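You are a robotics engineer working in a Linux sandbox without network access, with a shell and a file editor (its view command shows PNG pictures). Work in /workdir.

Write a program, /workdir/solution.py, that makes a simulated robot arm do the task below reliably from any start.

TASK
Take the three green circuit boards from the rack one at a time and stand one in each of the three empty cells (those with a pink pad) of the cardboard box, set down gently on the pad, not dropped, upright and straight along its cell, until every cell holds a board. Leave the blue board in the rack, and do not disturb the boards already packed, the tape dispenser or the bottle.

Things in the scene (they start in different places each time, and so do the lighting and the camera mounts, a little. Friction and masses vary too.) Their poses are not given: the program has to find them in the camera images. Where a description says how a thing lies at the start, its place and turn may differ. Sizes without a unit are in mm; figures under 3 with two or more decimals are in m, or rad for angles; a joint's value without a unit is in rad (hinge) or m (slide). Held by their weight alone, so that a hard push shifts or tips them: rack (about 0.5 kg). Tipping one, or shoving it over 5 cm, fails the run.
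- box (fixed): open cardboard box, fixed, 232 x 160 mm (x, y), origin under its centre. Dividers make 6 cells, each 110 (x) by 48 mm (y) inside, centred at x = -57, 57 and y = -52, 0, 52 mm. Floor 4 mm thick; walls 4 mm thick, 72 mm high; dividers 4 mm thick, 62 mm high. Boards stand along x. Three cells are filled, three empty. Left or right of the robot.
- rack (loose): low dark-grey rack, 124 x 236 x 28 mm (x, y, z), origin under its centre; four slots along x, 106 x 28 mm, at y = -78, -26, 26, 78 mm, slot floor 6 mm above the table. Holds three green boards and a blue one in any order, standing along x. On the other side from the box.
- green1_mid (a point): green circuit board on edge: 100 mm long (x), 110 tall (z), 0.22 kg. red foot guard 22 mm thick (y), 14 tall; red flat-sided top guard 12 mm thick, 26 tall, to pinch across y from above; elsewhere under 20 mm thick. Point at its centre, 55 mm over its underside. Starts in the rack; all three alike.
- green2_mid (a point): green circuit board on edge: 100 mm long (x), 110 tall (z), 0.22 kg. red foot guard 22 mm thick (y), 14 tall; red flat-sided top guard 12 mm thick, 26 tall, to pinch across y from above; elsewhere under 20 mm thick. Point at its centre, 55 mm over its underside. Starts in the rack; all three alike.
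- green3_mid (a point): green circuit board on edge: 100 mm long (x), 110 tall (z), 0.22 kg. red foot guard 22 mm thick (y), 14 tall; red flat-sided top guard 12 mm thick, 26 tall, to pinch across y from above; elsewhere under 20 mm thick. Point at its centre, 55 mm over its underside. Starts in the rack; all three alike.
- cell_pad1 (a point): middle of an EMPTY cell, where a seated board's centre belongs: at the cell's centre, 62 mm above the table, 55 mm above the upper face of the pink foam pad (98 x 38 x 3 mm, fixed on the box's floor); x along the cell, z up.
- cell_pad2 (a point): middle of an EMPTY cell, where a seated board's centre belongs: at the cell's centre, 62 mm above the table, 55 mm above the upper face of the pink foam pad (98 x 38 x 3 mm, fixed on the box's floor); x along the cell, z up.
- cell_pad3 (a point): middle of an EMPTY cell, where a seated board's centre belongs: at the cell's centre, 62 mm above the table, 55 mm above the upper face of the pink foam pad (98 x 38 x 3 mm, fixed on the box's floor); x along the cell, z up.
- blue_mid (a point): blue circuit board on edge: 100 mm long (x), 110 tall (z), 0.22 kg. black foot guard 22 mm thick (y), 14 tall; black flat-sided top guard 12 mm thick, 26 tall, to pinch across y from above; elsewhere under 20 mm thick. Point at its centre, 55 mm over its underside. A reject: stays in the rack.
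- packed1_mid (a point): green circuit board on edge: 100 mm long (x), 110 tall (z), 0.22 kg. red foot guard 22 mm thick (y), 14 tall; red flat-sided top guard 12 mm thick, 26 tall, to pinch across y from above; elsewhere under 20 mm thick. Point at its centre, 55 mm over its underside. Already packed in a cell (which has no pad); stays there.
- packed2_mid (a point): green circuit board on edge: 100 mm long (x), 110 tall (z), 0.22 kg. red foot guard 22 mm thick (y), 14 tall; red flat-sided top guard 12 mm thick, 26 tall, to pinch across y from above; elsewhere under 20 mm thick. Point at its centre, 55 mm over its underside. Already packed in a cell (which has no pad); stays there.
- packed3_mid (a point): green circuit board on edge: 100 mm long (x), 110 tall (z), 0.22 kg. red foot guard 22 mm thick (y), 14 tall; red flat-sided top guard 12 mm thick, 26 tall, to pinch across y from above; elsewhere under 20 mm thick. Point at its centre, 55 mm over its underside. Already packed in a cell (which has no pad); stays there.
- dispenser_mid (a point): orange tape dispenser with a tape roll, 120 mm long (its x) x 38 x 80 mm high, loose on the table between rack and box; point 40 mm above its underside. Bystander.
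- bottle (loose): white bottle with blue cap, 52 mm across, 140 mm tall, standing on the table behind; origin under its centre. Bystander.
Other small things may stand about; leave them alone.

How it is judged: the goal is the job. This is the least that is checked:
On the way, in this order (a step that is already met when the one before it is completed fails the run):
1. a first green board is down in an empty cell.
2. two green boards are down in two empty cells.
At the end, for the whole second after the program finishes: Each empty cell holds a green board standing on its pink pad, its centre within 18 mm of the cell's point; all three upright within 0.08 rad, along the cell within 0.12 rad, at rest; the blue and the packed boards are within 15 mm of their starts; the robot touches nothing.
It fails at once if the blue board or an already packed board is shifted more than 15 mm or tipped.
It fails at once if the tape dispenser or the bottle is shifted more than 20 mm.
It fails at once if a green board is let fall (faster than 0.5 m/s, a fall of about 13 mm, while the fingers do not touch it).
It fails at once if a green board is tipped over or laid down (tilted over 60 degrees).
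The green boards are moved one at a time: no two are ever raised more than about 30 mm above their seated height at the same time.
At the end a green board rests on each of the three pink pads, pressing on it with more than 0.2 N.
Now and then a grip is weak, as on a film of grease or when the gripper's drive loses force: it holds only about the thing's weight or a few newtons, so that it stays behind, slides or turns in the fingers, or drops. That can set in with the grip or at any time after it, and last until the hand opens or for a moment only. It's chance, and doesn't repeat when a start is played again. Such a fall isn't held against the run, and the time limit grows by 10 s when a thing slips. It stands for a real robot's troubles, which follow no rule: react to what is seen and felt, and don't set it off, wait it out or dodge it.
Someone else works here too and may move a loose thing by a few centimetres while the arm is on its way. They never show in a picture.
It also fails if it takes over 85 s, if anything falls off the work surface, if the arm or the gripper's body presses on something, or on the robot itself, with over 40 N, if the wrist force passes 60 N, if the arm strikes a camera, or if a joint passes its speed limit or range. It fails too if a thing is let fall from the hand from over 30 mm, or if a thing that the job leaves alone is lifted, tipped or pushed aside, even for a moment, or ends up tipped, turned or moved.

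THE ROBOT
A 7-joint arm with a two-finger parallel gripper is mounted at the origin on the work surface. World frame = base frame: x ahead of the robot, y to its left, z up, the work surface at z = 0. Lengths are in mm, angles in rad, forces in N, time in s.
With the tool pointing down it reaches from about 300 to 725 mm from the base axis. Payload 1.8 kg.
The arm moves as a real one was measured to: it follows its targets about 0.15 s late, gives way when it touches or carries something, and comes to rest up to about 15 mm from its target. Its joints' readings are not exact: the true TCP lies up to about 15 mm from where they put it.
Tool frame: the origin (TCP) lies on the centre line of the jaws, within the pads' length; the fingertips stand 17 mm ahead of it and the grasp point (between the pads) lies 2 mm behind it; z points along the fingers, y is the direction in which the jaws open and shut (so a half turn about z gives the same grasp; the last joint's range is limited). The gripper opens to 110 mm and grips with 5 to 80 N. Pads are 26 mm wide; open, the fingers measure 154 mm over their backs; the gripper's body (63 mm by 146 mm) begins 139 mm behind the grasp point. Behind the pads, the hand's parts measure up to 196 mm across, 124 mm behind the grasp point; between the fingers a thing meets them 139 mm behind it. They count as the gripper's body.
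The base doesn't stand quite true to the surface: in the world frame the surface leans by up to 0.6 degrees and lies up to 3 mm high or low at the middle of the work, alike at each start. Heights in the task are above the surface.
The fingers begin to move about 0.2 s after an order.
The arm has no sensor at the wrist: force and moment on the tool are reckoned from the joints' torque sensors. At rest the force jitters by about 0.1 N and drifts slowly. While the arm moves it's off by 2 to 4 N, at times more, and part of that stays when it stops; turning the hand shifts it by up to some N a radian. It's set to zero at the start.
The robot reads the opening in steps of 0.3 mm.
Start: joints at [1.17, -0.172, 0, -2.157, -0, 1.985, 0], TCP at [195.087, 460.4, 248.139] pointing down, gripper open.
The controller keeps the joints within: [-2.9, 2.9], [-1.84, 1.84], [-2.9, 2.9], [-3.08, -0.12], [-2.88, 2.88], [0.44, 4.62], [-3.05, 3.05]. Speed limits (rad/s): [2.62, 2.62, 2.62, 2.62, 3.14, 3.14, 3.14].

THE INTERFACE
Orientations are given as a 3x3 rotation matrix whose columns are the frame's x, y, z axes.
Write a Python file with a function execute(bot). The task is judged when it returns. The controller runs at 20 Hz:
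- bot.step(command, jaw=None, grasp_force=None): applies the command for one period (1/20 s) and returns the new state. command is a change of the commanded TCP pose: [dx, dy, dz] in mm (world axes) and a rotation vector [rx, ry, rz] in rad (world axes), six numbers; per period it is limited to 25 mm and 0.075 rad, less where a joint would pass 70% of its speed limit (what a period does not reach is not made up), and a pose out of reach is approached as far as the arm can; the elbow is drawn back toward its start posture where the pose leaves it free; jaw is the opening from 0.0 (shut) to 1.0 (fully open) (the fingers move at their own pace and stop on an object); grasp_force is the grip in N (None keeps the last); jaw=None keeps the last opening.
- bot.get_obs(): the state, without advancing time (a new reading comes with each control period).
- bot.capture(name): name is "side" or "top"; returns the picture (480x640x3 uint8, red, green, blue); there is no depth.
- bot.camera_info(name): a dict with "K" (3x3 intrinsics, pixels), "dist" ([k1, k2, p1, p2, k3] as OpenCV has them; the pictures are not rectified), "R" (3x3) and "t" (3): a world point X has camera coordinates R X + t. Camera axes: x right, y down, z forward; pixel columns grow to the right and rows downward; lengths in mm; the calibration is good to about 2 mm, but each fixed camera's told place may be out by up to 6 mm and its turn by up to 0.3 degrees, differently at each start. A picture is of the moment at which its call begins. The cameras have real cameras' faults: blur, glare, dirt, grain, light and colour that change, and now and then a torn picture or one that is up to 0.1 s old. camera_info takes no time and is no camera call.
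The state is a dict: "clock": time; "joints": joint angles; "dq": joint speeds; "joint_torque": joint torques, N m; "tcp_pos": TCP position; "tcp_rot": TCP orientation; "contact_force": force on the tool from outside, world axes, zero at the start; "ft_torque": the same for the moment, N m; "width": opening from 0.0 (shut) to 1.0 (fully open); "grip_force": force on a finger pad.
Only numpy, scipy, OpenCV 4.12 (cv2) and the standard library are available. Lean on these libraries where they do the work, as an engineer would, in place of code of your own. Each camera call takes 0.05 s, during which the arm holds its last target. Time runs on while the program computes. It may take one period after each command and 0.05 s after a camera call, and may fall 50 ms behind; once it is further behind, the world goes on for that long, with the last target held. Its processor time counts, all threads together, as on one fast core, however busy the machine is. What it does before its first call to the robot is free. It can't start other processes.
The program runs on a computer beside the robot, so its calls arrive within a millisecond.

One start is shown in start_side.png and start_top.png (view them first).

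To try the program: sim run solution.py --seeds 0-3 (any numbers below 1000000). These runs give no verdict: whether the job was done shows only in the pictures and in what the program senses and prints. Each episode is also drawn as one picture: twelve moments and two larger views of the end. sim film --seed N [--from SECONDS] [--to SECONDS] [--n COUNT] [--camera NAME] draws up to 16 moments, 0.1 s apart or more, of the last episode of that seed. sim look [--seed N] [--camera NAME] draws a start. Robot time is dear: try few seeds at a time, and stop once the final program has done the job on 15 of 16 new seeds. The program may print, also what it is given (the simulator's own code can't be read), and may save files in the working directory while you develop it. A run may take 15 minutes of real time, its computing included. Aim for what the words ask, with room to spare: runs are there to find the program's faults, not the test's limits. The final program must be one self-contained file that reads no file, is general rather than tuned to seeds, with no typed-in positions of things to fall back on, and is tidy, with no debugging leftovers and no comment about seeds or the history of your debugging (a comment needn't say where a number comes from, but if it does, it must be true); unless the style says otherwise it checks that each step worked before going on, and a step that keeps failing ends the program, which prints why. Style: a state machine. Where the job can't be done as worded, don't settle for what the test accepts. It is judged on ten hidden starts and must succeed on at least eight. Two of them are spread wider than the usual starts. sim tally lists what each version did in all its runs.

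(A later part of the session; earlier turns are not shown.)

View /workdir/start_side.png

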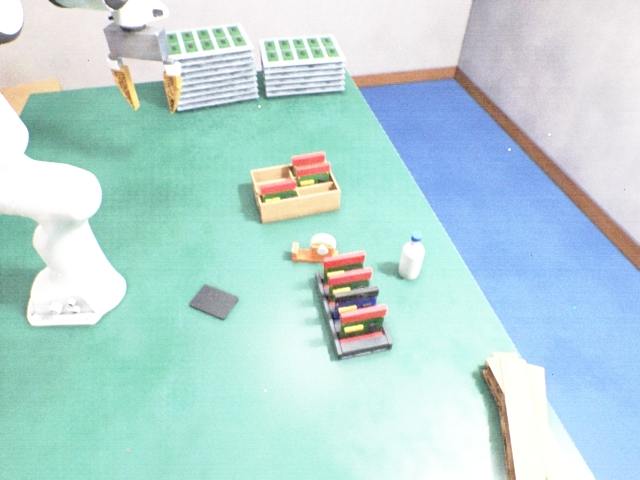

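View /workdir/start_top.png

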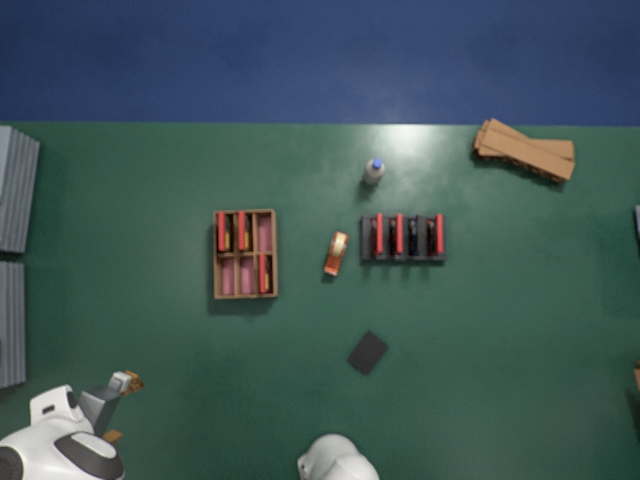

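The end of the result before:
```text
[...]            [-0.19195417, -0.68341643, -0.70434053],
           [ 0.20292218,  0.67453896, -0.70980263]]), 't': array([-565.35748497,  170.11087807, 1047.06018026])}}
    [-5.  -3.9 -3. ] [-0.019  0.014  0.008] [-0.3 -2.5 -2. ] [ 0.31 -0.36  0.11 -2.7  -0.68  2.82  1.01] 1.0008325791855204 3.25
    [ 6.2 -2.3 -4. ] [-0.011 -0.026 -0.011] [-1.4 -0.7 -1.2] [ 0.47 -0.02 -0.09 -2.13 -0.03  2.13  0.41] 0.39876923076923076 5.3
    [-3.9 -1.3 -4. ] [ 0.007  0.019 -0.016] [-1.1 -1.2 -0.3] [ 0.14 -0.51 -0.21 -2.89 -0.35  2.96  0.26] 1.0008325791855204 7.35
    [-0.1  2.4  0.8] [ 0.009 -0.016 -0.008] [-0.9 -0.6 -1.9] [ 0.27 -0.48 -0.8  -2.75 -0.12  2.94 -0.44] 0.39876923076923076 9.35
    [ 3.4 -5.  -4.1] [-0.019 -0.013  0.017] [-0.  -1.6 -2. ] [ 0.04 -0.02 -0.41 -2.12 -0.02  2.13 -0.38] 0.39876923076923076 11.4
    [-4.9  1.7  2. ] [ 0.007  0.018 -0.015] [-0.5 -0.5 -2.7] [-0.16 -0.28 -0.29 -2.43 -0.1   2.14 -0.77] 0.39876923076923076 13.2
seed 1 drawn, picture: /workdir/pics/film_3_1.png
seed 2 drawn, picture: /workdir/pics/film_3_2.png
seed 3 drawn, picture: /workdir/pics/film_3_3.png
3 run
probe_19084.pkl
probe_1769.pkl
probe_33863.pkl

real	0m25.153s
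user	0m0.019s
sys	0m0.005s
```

```bash
cd /workdir; cat > v1.py <<'E'
import pickle,cv2,numpy as np,glob
rows=[]
for f in ['33863','1769','19084']:
    D=pickle.load(open(f'data/probe_{f}.pkl','rb'))
    for n in('top','side'):
        c=D['cam'][n]; print(-c['R'].T@c['t']); row=[]
        for o,ims in D['shots']:
            im=np.mean(ims[n],0).astype(np.uint8)[...,::-1]
            w=o['width']*55
            P=np.array([[x,s*w,z] for s in(-1,1) for x,z in((0,17),(-13,-90),(13,-90))])@o['tcp_rot'].T+o['tcp_pos']
            uv=cv2.projectPoints(P,cv2.Rodrigues(c['R'])[0],c['t'],c['K'],c['dist'])[0][:,0]
            m=uv.mean(0)-50; k=2.8
            cr=cv2.warpAffine(im,np.array([[k,0,-k*m[0]],[0,k,-k*m[1]]]),(280,280),flags=cv2.INTER_CUBIC)
            for q in uv: cv2.circle(cr,tuple(((q-m)*k).astype(int)),2,(255,0,255),-1)
            row.append(cr)
        rows.append(np.hstack(row))
cv2.imwrite('a.png',np.vstack(rows))
for p,R,o in D['log'][50:150:2]: print(o['clock'],np.round(p),np.round(o['tcp_pos']-p,1),np.round(o['contact_force'],1),round(o['width']*110,1))
E
python3 v1.py
```

View /workdir/a.png

```text
[ 431.55884604   15.63785817 1293.95728577]
[ 383.03784395 -757.43689742  881.93696679]
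[ 442.9811794    32.57329759 1299.34471929]
[ 379.28255492 -753.58648881  903.70312841]
[ 456.0097259    15.77174765 1300.20985084]
[ 363.03569714 -747.86049888  868.22322853]
3.15 [500. 200. 200.] [-5.2 -3.9 -3.1] [-0.3 -2.4 -2. ] 110.1
3.25 [500. 200. 200.] [-5.  -3.9 -3. ] [-0.3 -2.5 -2. ] 110.1
3.75 [500. 200. 200.] [-4.7 -4.1 -2.9] [-0.6 -2.4 -2.1] 110.1
3.85 [500. 200. 200.] [-4.3 -3.7 -2.2] [-1.9 -2.3 -3.1] 110.1
3.95 [500. 200. 200.] [-2.3 -2.8  0.9] [-1.9 -1.1 -3.2] 84.3
4.05 [500. 200. 200.] [ 0.1 -6.   5.2] [-1.7 -1.5 -2.6] 51.3
4.15 [500. 200. 200.] [ 1.8 -9.2  9.3] [-1.4 -2.2 -1.1] 45.0
4.25 [500. 200. 200.] [  2.  -10.5  11.1] [-0.6 -1.7 -0.4] 44.2
4.35 [500. 200. 200.] [  2.2 -10.3   9.9] [-1.4 -2.4 -0.6] 44.2
4.45 [500. 200. 200.] [ 3.3 -8.9  6.6] [-1.3 -2.5  0.5] 43.9
4.55 [500. 200. 200.] [ 5.3 -6.7  2.1] [-0.4 -2.7  0. ] 43.9
4.65 [500. 200. 200.] [ 7.4 -3.9 -2.3] [-0.2 -0.9 -0.8] 43.9
4.75 [500. 200. 200.] [ 7.7 -2.6 -4.9] [-0.7 -1.  -1.3] 43.9
4.85 [500. 200. 200.] [ 6.7 -2.8 -4.8] [-1.5 -0.8 -0.5] 43.9
4.95 [500. 200. 200.] [ 6.5 -2.8 -4.2] [-1.6 -1.  -0.5] 43.9
5.05 [500. 200. 200.] [ 6.5 -2.8 -4. ] [-1.5 -0.9 -0.8] 43.9
5.15 [500. 200. 200.] [ 6.4 -2.7 -4. ] [-1.4 -1.  -0.9] 43.9
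5.25 [500. 200. 200.] [ 6.2 -2.4 -4. ] [-1.4 -0.7 -1.1] 43.9
5.75 [500. 198. 200.] [ 6.   0.2 -4. ] [-1.1 -0.9 -1.1] 43.9
5.85 [500. 184. 200.] [ 6.1 14.5 -4. ] [-1.3 -0.3 -1.3] 43.9
5.95 [500. 158. 200.] [ 5.7 35.4 -3.9] [-0.2  1.7 -1.6] 53.0
6.05 [500. 126. 200.] [ 6.9 50.  -4.8] [ 0.2  3.6 -0.8] 89.4
6.15 [500.  91. 200.] [11.  52.5 -6.3] [ 1.3  1.8 -0.2] 107.5
6.25 [500.  57. 200.] [12.5 45.4 -7.3] [ 1.6 -1.3  0.3] 109.8
6.35 [500.  28. 200.] [ 9.9 33.5 -8. ] [ 0.2 -1.7 -1.6] 110.1
6.45 [500.   8. 200.] [ 4.5 20.1 -8.9] [-0.8 -3.3 -0.4] 110.1
6.55 [500.  -0. 200.] [-1.3  5.1 -9.4] [-1.9 -2.9 -0.6] 110.1
6.65 [500.  -0. 200.] [-5.4 -5.1 -8.8] [-1.6 -2.2 -0.2] 110.1
6.75 [500.  -0. 200.] [-6.  -4.2 -6.8] [-1.  -0.5  0.1] 110.1
6.85 [500.  -0. 200.] [-4.3 -2.3 -4.5] [-1.1 -0.9  0.1] 110.1
6.95 [500.  -0. 200.] [-3.9 -1.7 -4. ] [-1.1 -0.9 -0.2] 110.1
7.05 [500.  -0. 200.] [-3.9 -1.6 -4. ] [-1.1 -1.  -0.1] 110.1
7.15 [500.  -0. 200.] [-3.9 -1.6 -4. ] [-1.  -1.1 -0.2] 110.1
7.25 [500.  -0. 200.] [-3.9 -1.5 -4. ] [-0.8 -1.2 -0.2] 110.1
7.35 [500.  -0. 200.] [-3.9 -1.3 -4. ] [-1.1 -1.2 -0.3] 110.1
7.85 [500.  -9. 200.] [-3.9  7.6 -4. ] [-1.  -1.3 -0.3] 110.1
7.95 [500. -31. 200.] [-3.9 28.8 -4.1] [-0.8  1.3  0.2] 110.1
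8.05 [500. -63. 200.] [-4.1 47.5 -5. ] [-0.5  2.4 -0. ] 84.3
8.15 [ 500. -100.  200.] [-4.2 52.7 -5.3] [-0.2  0.9 -2.5] 51.3
8.25 [ 500. -137.  200.] [-4.7 46.6 -3.5] [ 0.2 -1.2 -2. ] 45.0
8.35 [ 500. -169.  200.] [-5.6 36.6 -0.5] [ 0.  -3.  -0.9] 44.2
8.45 [ 500. -191.  200.] [-6.  24.6  2.2] [-1.3 -3.3 -1.4] 44.2
8.55 [ 500. -200.  200.] [-6.4  8.   3. ] [-1.1 -3.2 -2.5] 43.9
8.65 [ 500. -200.  200.] [-5.8 -5.3  2.8] [-0.  -3.1 -2.4] 43.9
8.75 [ 500. -200.  200.] [-3.9 -5.7  2.6] [-0.5 -0.8 -1.6] 43.9
8.85 [ 500. -200.  200.] [-2.4 -1.6  1. ] [ 0.1 -0.3 -2.1] 43.9
8.95 [ 500. -200.  200.] [-1.8  0.1 -0. ] [-0.2 -0.4 -2. ] 43.9
9.05 [ 500. -200.  200.] [-1.3  1.  -0.2] [-0.3 -0.6 -2.2] 43.9
9.15 [ 500. -200.  200.] [-0.6  1.8  0.1] [-0.4 -0.8 -1.8] 43.9
9.25 [ 500. -200.  200.] [-0.2  2.4  0.5] [-0.7 -0.7 -1.8] 43.9
```

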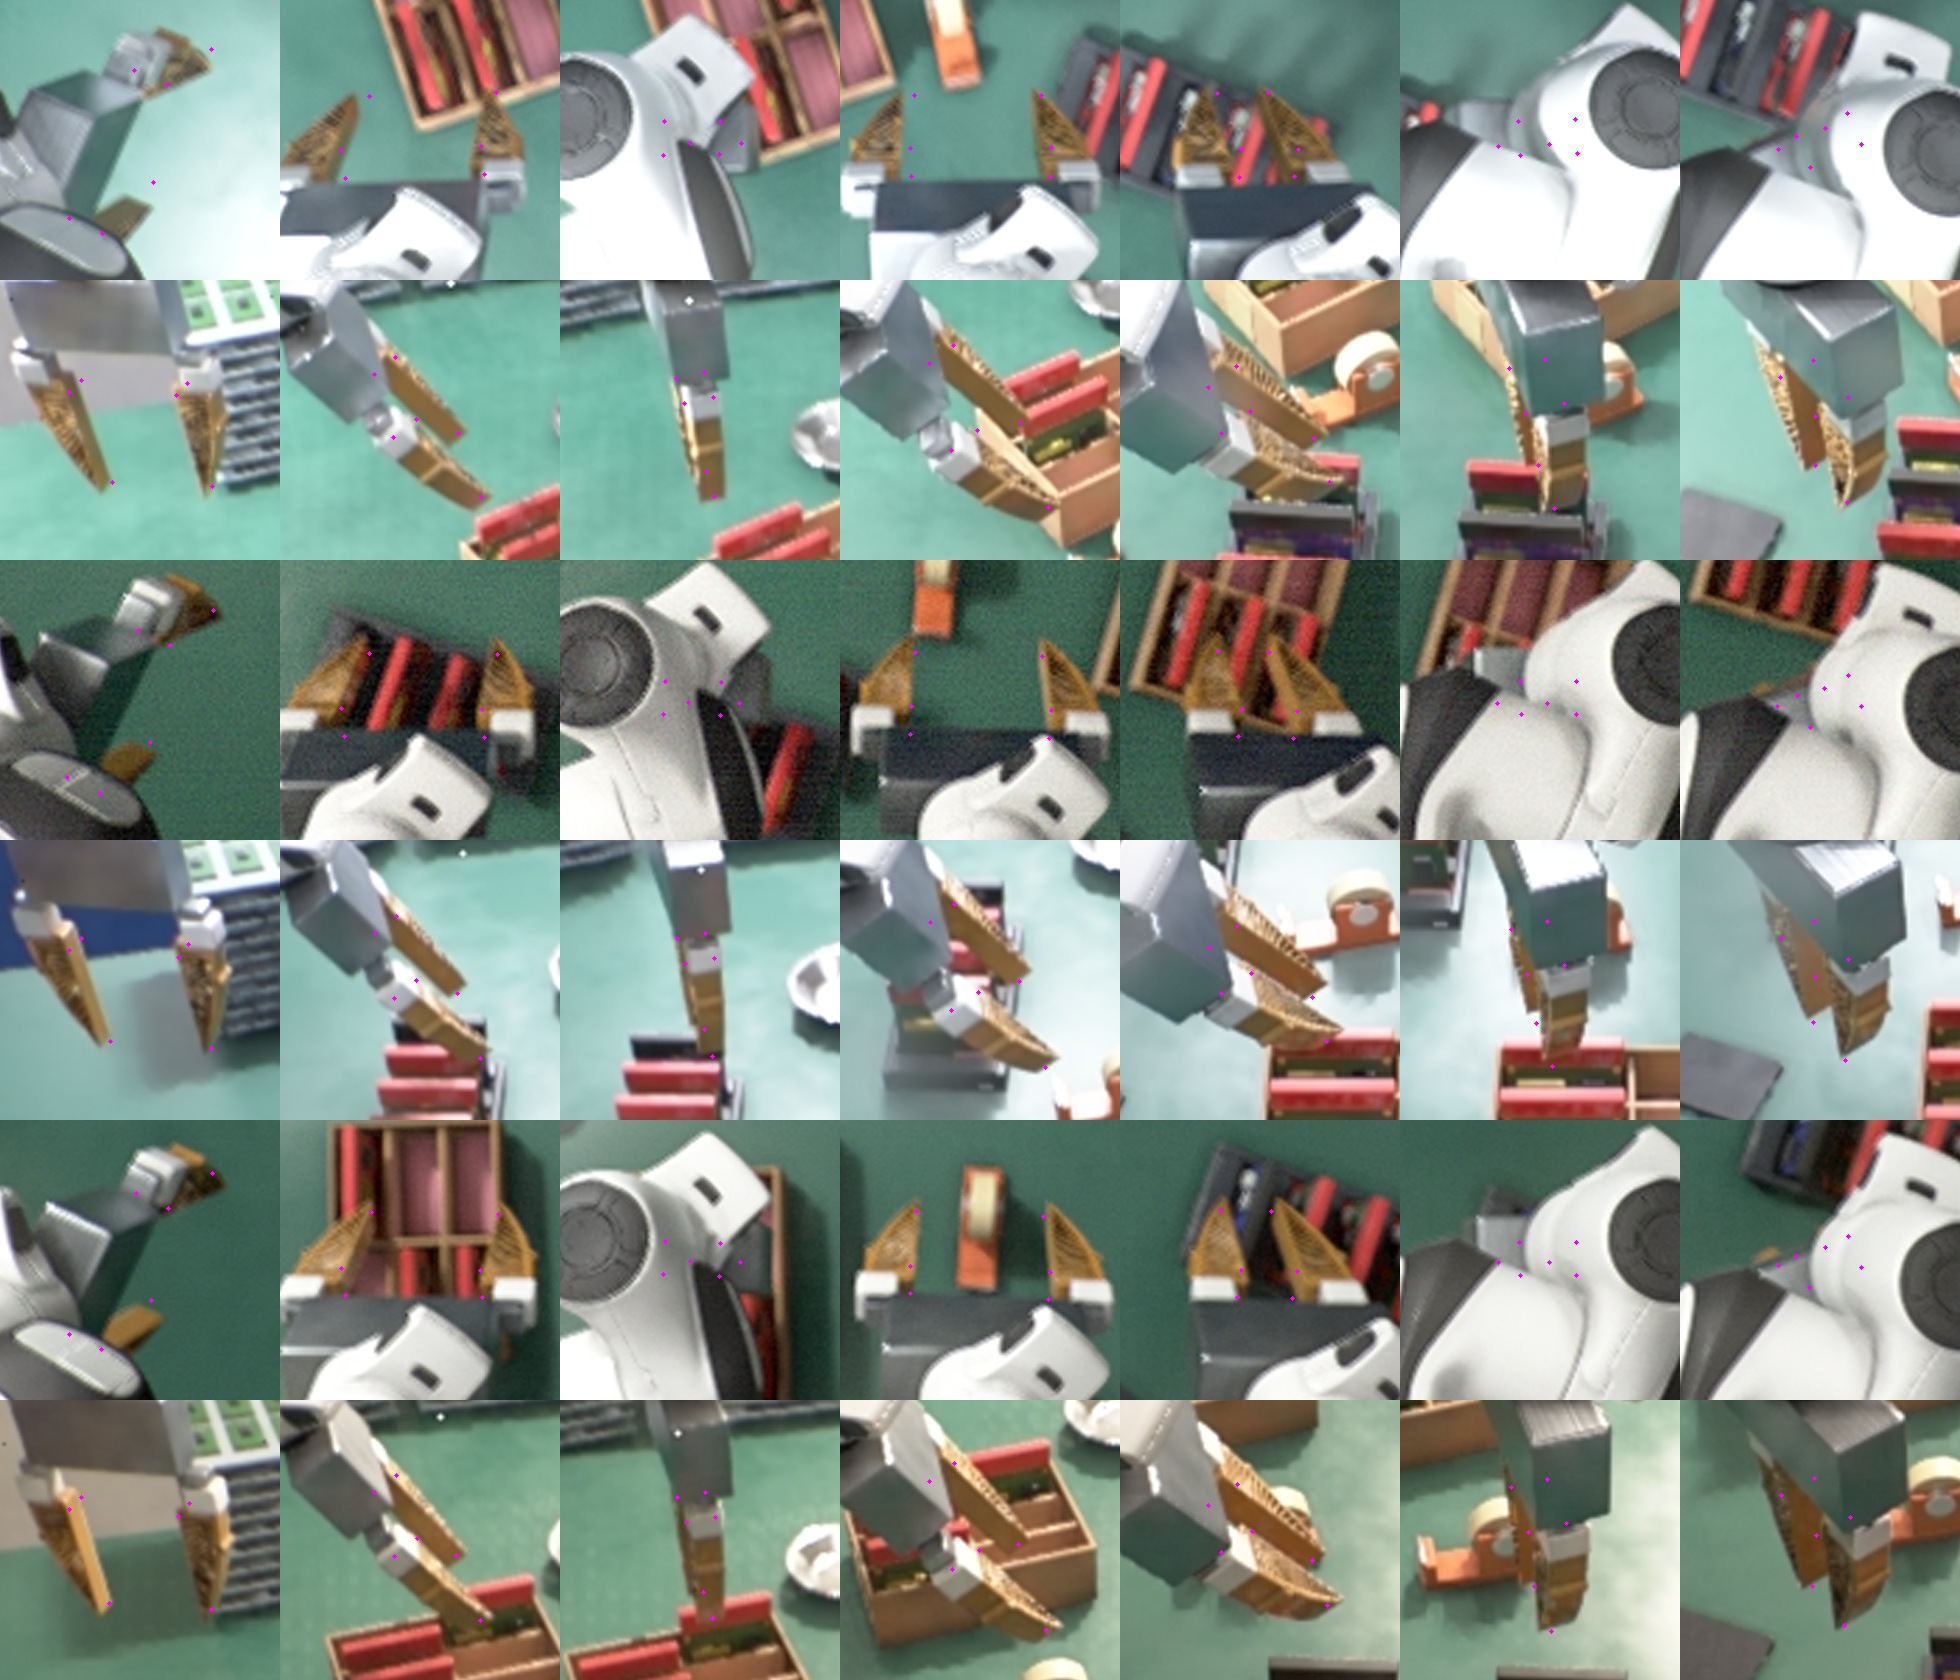

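```bash
cd /workdir; cat > kin.py <<'E'
import numpy as np
DH=[(0,333,0),(0,0,-1),(0,316,1),(82.5,0,1),(-82.5,384,-1),(0,0,1),(88,0,1)]
def frames(q):
    T=np.eye(4);out=[]
    for (a,d,s),t in zip(DH,q):
        c=1-abs(s);ct,st=np.cos(t),np.sin(t)
        T=T@np.array([[ct,-st,0,a],[st*c,ct*c,-s,-s*d],[st*s,ct*s,c,c*d],[0,0,0,1]]);out.append(T)
    return np.array(out)
def jac(q,p):
    F=frames(q);z=F[:,:3,2]
    return np.vstack([np.cross(z,p-F[:,:3,3]).T,z.T])
E
cat > v2.py <<'E'
import pickle,cv2,numpy as np
from kin import *
from scipy.spatial.transform import Rotation as Ro
D=pickle.load(open('data/probe_1769.pkl','rb'))
for o,_ in D['shots'][:3]:
    T=frames(o['joints'])[-1]; print(T[:3,:3].T@(o['tcp_pos']-T[:3,3]),Ro.from_matrix(T[:3,:3].T@o['tcp_rot']).as_rotvec())
E=[];V=[]
for p,R,o in D['log']:
    q=o['joints'].copy();T=frames(q)[-1];tp=T[:3,:3].T@(o['tcp_pos']-T[:3,3]);tr=T[:3,:3].T@o['tcp_rot']
    for _ in range(4):
        T=frames(q)[-1];pp=T[:3,3]+T[:3,:3]@tp
        q+=np.linalg.pinv(jac(q,pp))@np.r_[p-pp,Ro.from_matrix(R@(T[:3,:3]@tr).T).as_rotvec()]
    E.append(q-o['joints']);V.append(o['dq'])
E=np.array(E);V=np.array(V)
im=np.full((1400,1600,3),255,np.uint8)
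for j in range(7):
    y=100+200*j
    for k in(-1,0,1):cv2.line(im,(0,y+k*40),(1600,y+k*40),(200,200,200))
    for a,c in((E[:,j],(0,0,255)),(V[:,j]*.15,(255,0,0))):
        cv2.polylines(im,[np.c_[np.arange(len(a))*1600/len(a),y-np.clip(a*4000,-98,98)].astype(np.int32)],False,c,1,cv2.LINE_AA)
cv2.imwrite('a.png',im)
t=np.array([l[2]['clock'] for l in D['log']])
for i in list(np.where(np.diff(t)>.2)[0])+[-1]:print(np.round(E[i]*1000,1))
E
python3 v2.py; python3 -c "import matplotlib"
```

View /workdir/a.png

```text
[ 4.51881114e-14 -6.48460474e-13  3.31300000e+02] [ 1.63658776e-15  1.33406762e-16 -1.88560957e-16]
[-1.42248088e-13 -6.93548733e-13  3.31300000e+02] [ 1.68400904e-15 -2.49712081e-16  2.56516356e-16]
[-3.72013247e-13 -5.95229548e-13  3.31300000e+02] [ 1.54765063e-15 -6.55324323e-16  3.78715956e-17]
[-12.6   8.2   8.2   7.  -13.   20.4  27. ]
[ -0.5  -0.4  -1.4  15.5  23.3 -36.  -25.2]
[-2.2  1.3  0.3 -1.9 -9.9 22.8 -9.1]
[ -1.4  10.1   3.3  15.3  -5.3 -21.1  -3. ]
[  0.1  -1.8  -0.1  13.7  14.6 -34.4   9.4]
[  1.9   0.8  -2.2  -9.1  -1.2  28.9 -13.6]
Traceback (most recent call last):
  File "<string>", line 1, in <module>
    import matplotlib
ModuleNotFoundError: No module named 'matplotlib'
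```

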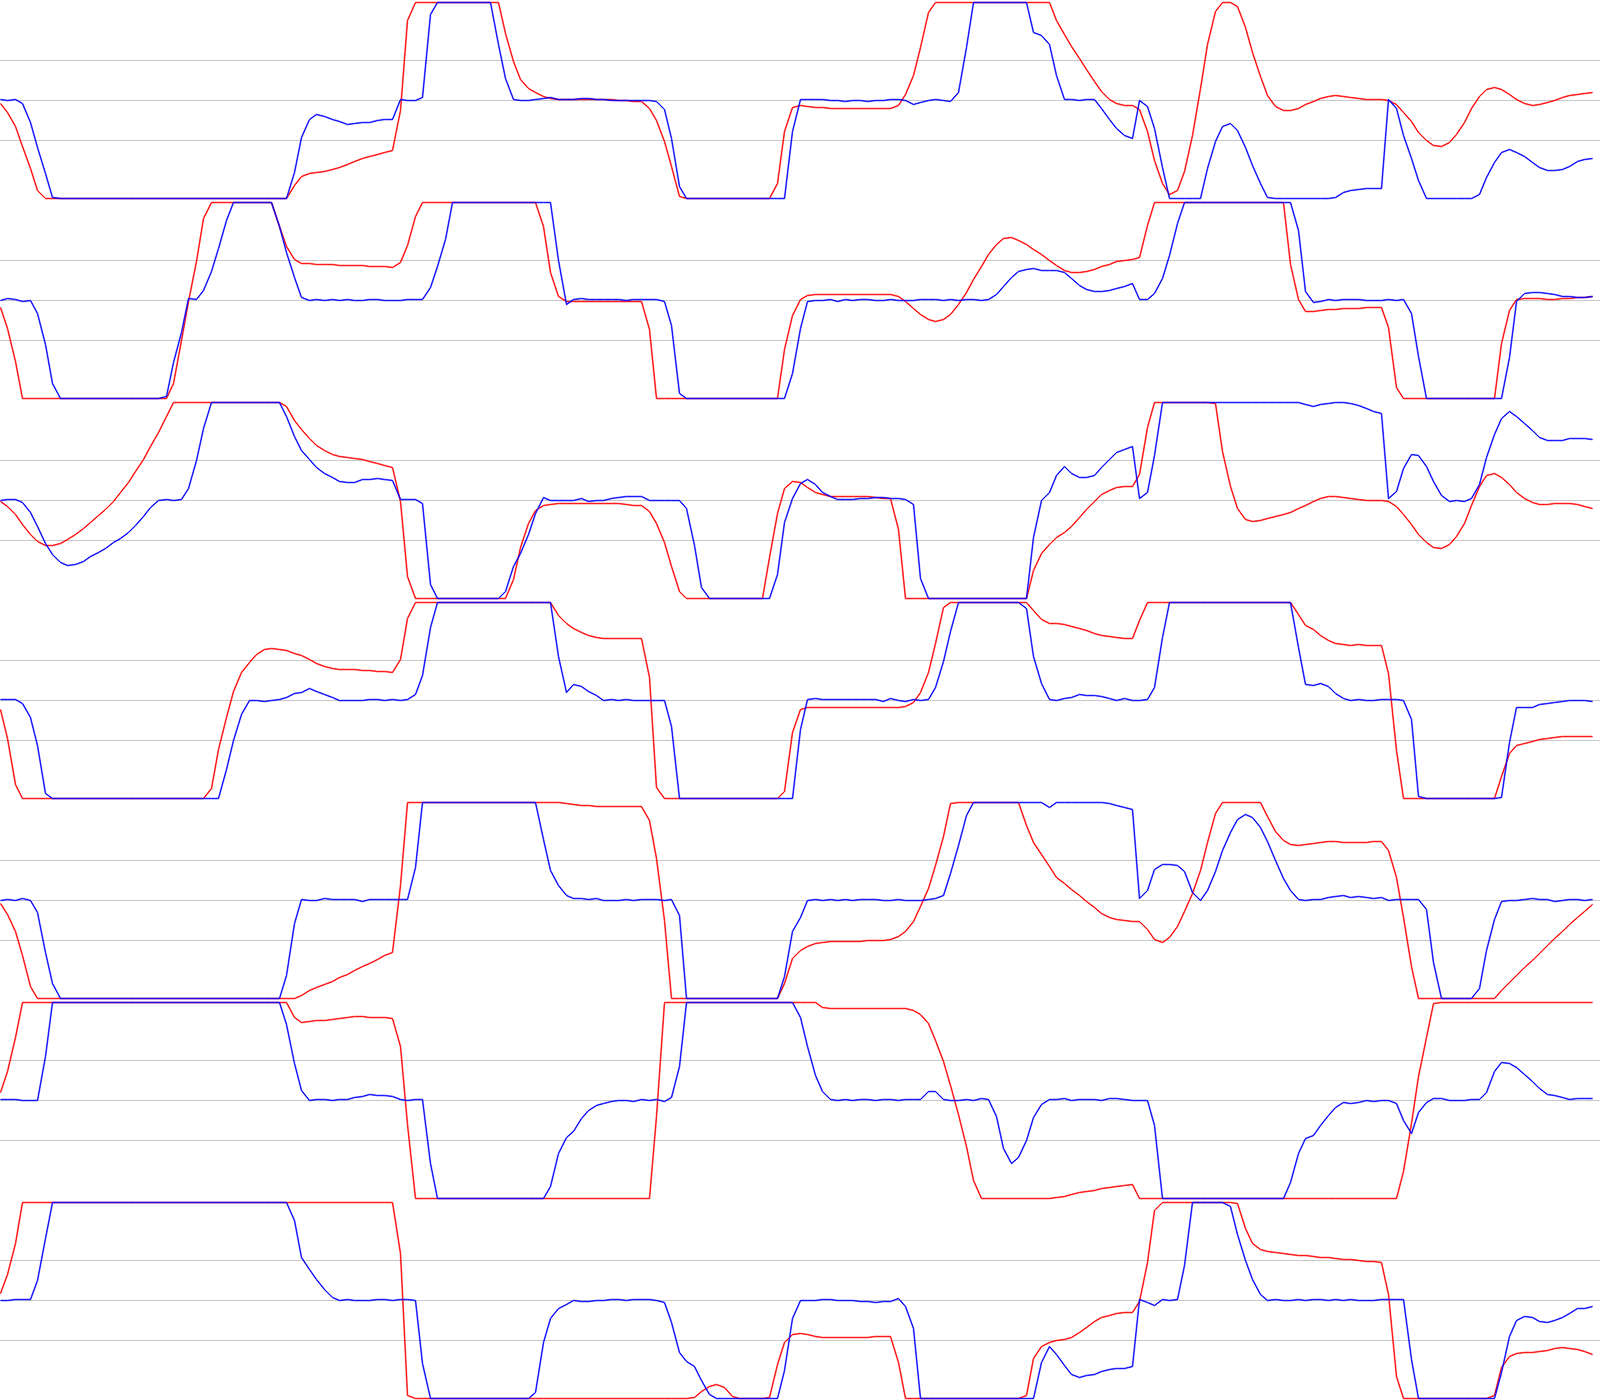

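```bash
cd /workdir; cat >> v2.py <<'E'
print()
for Kx in ([750]*3+[15]*3,[400]*3+[15]*3):
  for i in list(np.where(np.diff(t)>.2)[0])+[-1]:
    q=D['log'][i][2]['joints'];T=frames(q)[-1];J=jac(q,T[:3,3]+107*T[:3,2]);J[:3]/=1000
    K=np.diag([40,30,50,25,35,25,10])+J.T@np.diag(Kx)@J
    print(np.round(K@E[i],2),np.round(V[i],3))
E
python3 v2.py | tail -12
cat > probe2.py <<'E'
import numpy as np, pickle
from scipy.spatial.transform import Rotation as Ro
E
tail -n +2 kin.py >> probe2.py
cat >> probe2.py <<'E'
def execute(bot):
    D={'cam':{n:bot.camera_info(n) for n in('top','side')},'shots':[],'log':[]}
    def shot(k=4):
        D['shots'].append((bot.get_obs(),{n:[bot.capture(n) for _ in range(k)] for n in('top','side')}))
    o=bot.get_obs(); shot(6)
    p=np.array(o['tcp_pos']);R=Ro.from_matrix(o['tcp_rot']); cp=p.copy();cR=R
    down=Ro.from_matrix(np.diag([1,-1,-1.])); hist=[(p,R)]*4; I=np.zeros(6); s=np.zeros(7)
    F=np.array([.6,.8,.6,.9,.8,.6,.5])
    def go(tp,yaw,tilt,jaw,T,hold,ki,kf,tag):
        nonlocal p,R,cp,cR,o,I,s
        Rt=Ro.from_euler('z',yaw)*Ro.from_euler('y',-tilt)*down
        dp=np.array(tp)-p; dr=(Rt*R.inv()).as_rotvec()
        u=np.linspace(0,1,int(T*20)+1); L=[]
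        for d in list(np.diff(3*u**2-2*u**3))+[0]*hold:
            p=p+dp*d; R=Ro.from_rotvec(dr*d)*R; hist.append((p,R))
            rp,rR=hist[-4]
            e=np.r_[rp-o['tcp_pos'],(rR*Ro.from_matrix(o['tcp_rot']).inv()).as_rotvec()]
            q=o['joints'];J=jac(q,o['tcp_pos']);Ji=np.linalg.pinv(J)
            Jf=jac(q,o['tcp_pos']-224*o['tcp_rot'][:,2]);Jf[:3]/=1000
            K=np.diag([40,30,50,25,35,25,10])+Jf.T@np.diag([750]*3+[15]*3)@Jf
            s+=.6*(np.clip(Ji@(np.r_[dp,dr]*d*4+e)/.003,-1,1)-s)
            if np.linalg.norm(p-hist[-5][0])<20: I+=ki*np.clip(e,[-4]*3+[-.02]*3,[4]*3+[.02]*3)
            else: I*=.9
            c=I+kf*J@np.linalg.solve(K,F*s)
            np_,nR=p+c[:3],Ro.from_rotvec(c[3:])*R
            o=bot.step(np.r_[np_-cp,(nR*cR.inv()).as_rotvec()],jaw=jaw);cp,cR=np_,nR
            D['log'].append((cp,cR.as_matrix(),o,e,tag))
    for ki,kf in((.12,0),(.08,.7)):
        go((520,200,260),0.3,0,.4,1.8,20,ki,kf,'move')
        go((520,200,170),0.3,0,.4,1.8,12,ki,kf,'down')
        go((520,200,260),0.3,0,.4,1.2,6,ki,kf,'up')
        go((450,-200,260),-.3,0,.4,1.8,20,ki,kf,'move')
        go((450,-200,170),-.3,0,.4,1.8,12,ki,kf,'down')
    go((520,0,400),0,1.0,1,1.8,10,.08,.7,'m');shot()
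    go((400,-300,400),1.2,0,1,2.5,10,.08,.7,'m');shot()
    pickle.dump(D,open('data/ctl.pkl','wb'))
E
sim run probe2.py --seeds 3
cat > v3.py <<'E'
import pickle,cv2,numpy as np
D=pickle.load(open('data/ctl.pkl','rb'));L=[l for l in D['log'] if l[4]!='m']
E=np.array([np.r_[l[3]*[1,1,1,300,300,300],l[2]['contact_force'][2]] for l in L])
im=np.full((1400,1800,3),255,np.uint8)
for i in range(1,len(L)):
    if L[i][4]!=L[i-1][4]: x=i*1800//len(L);cv2.line(im,(x,0),(x,1400),(0,200,0));cv2.putText(im,L[i][4],(x,15),0,.6,(0,0,0))
for j in range(7):
    y=100+200*j
    for k in(-1,0,1):cv2.line(im,(0,y+k*50),(1800,y+k*50),(200,200,200))
    a=E[:,j];cv2.polylines(im,[np.c_[np.arange(len(a))*1800/len(a),y-np.clip(a*10,-98,98)].astype(np.int32)],False,(0,0,255),1,cv2.LINE_AA)
cv2.imwrite('a.png',im)
E
python3 v3.py
```

View /workdir/a.png

```text
[-0.59 -0.34  0.24  1.54 -0.18  0.96  0.53] [-0.032 -0.002  0.033  0.001  0.     0.006 -0.001]
[ 0.08 -1.39  0.03  1.45  0.98 -0.95 -0.41] [-0.001  0.     0.007 -0.001  0.001  0.     0.   ]
[ 0.33 -0.65  0.5   0.78 -0.63  1.04 -0.35] [ 0.001  0.     0.003  0.002 -0.     0.001 -0.003]
[ 0.01  0.37  0.34  1.36 -0.37 -0.47 -0.2 ] [-0.064  0.027  0.089 -0.     0.152 -0.    -0.111]
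[-0.07 -1.43 -0.07  1.39  0.83 -0.91  0.36] [-0.147 -0.     0.143  0.001  0.004 -0.001  0.001]
[ 0.41  0.44  0.17 -0.48 -0.15  0.95 -0.36] [-0.098  0.006  0.101 -0.003  0.001  0.002 -0.012]
[-0.61 -0.2   0.23  1.04 -0.21  0.86  0.53] [-0.032 -0.002  0.033  0.001  0.     0.006 -0.001]
[ 0.11 -0.62  0.05  0.81  0.98 -1.07 -0.41] [-0.001  0.     0.007 -0.001  0.001  0.     0.   ]
[ 0.25 -0.46  0.4   0.52 -0.62  0.96 -0.35] [ 0.001  0.     0.003  0.002 -0.     0.001 -0.003]
[ 0.03  0.46  0.32  0.82 -0.38 -0.59 -0.2 ] [-0.064  0.027  0.089 -0.     0.152 -0.    -0.111]
[-0.16 -0.7  -0.16  0.77  0.82 -1.02  0.36] [-0.147 -0.     0.143  0.001  0.004 -0.001  0.001]
[ 0.36  0.12  0.15 -0.24 -0.16  0.98 -0.36] [-0.098  0.006  0.101 -0.003  0.001  0.002 -0.012]
seed 3: ran (31.8 s)
  peaks (forces smoothed over 0.04 s; joint_speed as a share of its limit): {'wrist_N': 1.76, 'joint_speed': 0.31}
seed 3 drawn, picture: /workdir/pics/film_4_3.png
1 run
```

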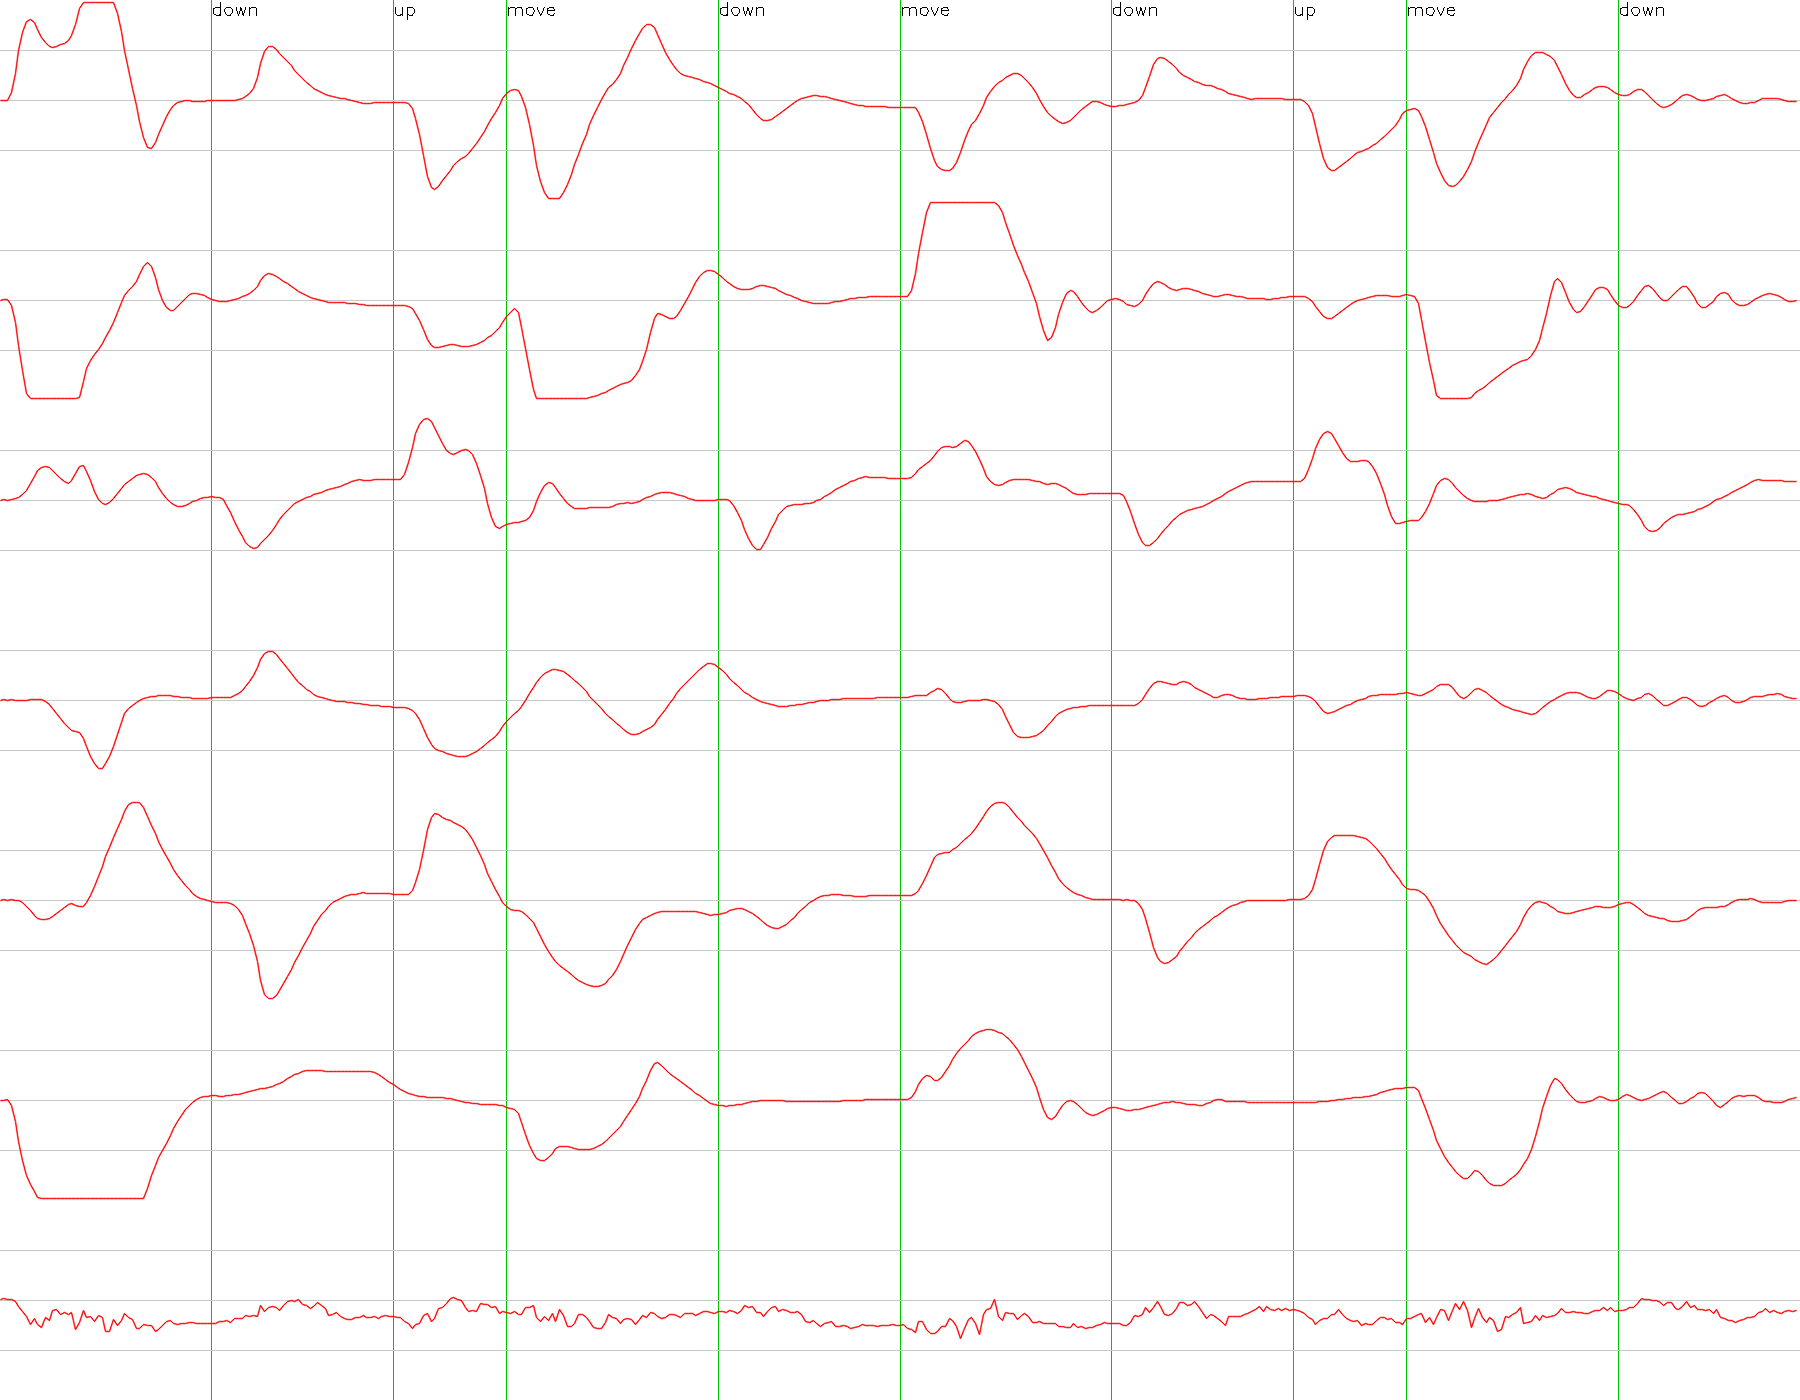

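```bash
cd /workdir; cat > v4.py <<'E'
import pickle,cv2,numpy as np
D=pickle.load(open('data/ctl.pkl','rb'))
def rect(im,c,O,ex,ey,xr,yr,k=4):
    X,Y=np.meshgrid(np.arange(*xr,1/k),np.arange(*yr,1/k))
    P=O+X[...,None]*ex+Y[...,None]*ey
    uv=cv2.projectPoints(P.reshape(-1,3),cv2.Rodrigues(c['R'])[0],c['t'],c['K'],c['dist'])[0].reshape(*X.shape,2).astype(np.float32)
    r=cv2.remap(np.mean(im,0).astype(np.uint8)[...,::-1],uv,None,cv2.INTER_CUBIC)
    for x in range(xr[0],xr[1],20):
        for y in range(yr[0],yr[1],20):cv2.circle(r,((x-xr[0])*k,(y-yr[0])*k),5 if x==y==0 else 1,(255,0,255),-1)
    return r
o,ims=D['shots'][1];R=o['tcp_rot'];a=rect(ims['top'],D['cam']['top'],o['tcp_pos']+13*R[:,0],R[:,1],R[:,2],(-120,120),(-240,40),3)
o,ims=D['shots'][2];R=o['tcp_rot'];b=rect(ims['side'],D['cam']['side'],o['tcp_pos']-13*R[:,0],R[:,1],R[:,2],(-120,120),(-240,40),3)
o,ims=D['shots'][1];R=o['tcp_rot'];c=rect(ims['side'],D['cam']['side'],o['tcp_pos']-55*R[:,1],R[:,0],R[:,2],(-100,60),(-240,40),3)
s=cv2.resize(np.mean(D['shots'][0][1]['side'],0).astype(np.uint8)[290:450,260:370,::-1],None,fx=5,fy=5,interpolation=cv2.INTER_CUBIC)
t=cv2.resize(np.mean(D['shots'][0][1]['top'],0).astype(np.uint8)[190:350,215:489,::-1],None,fx=5,fy=5,interpolation=cv2.INTER_CUBIC)
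cv2.imwrite('a.png',np.vstack([np.hstack([a,b,c]),np.hstack([s,t])]))
E
python3 v4.py
```

View /workdir/a.png

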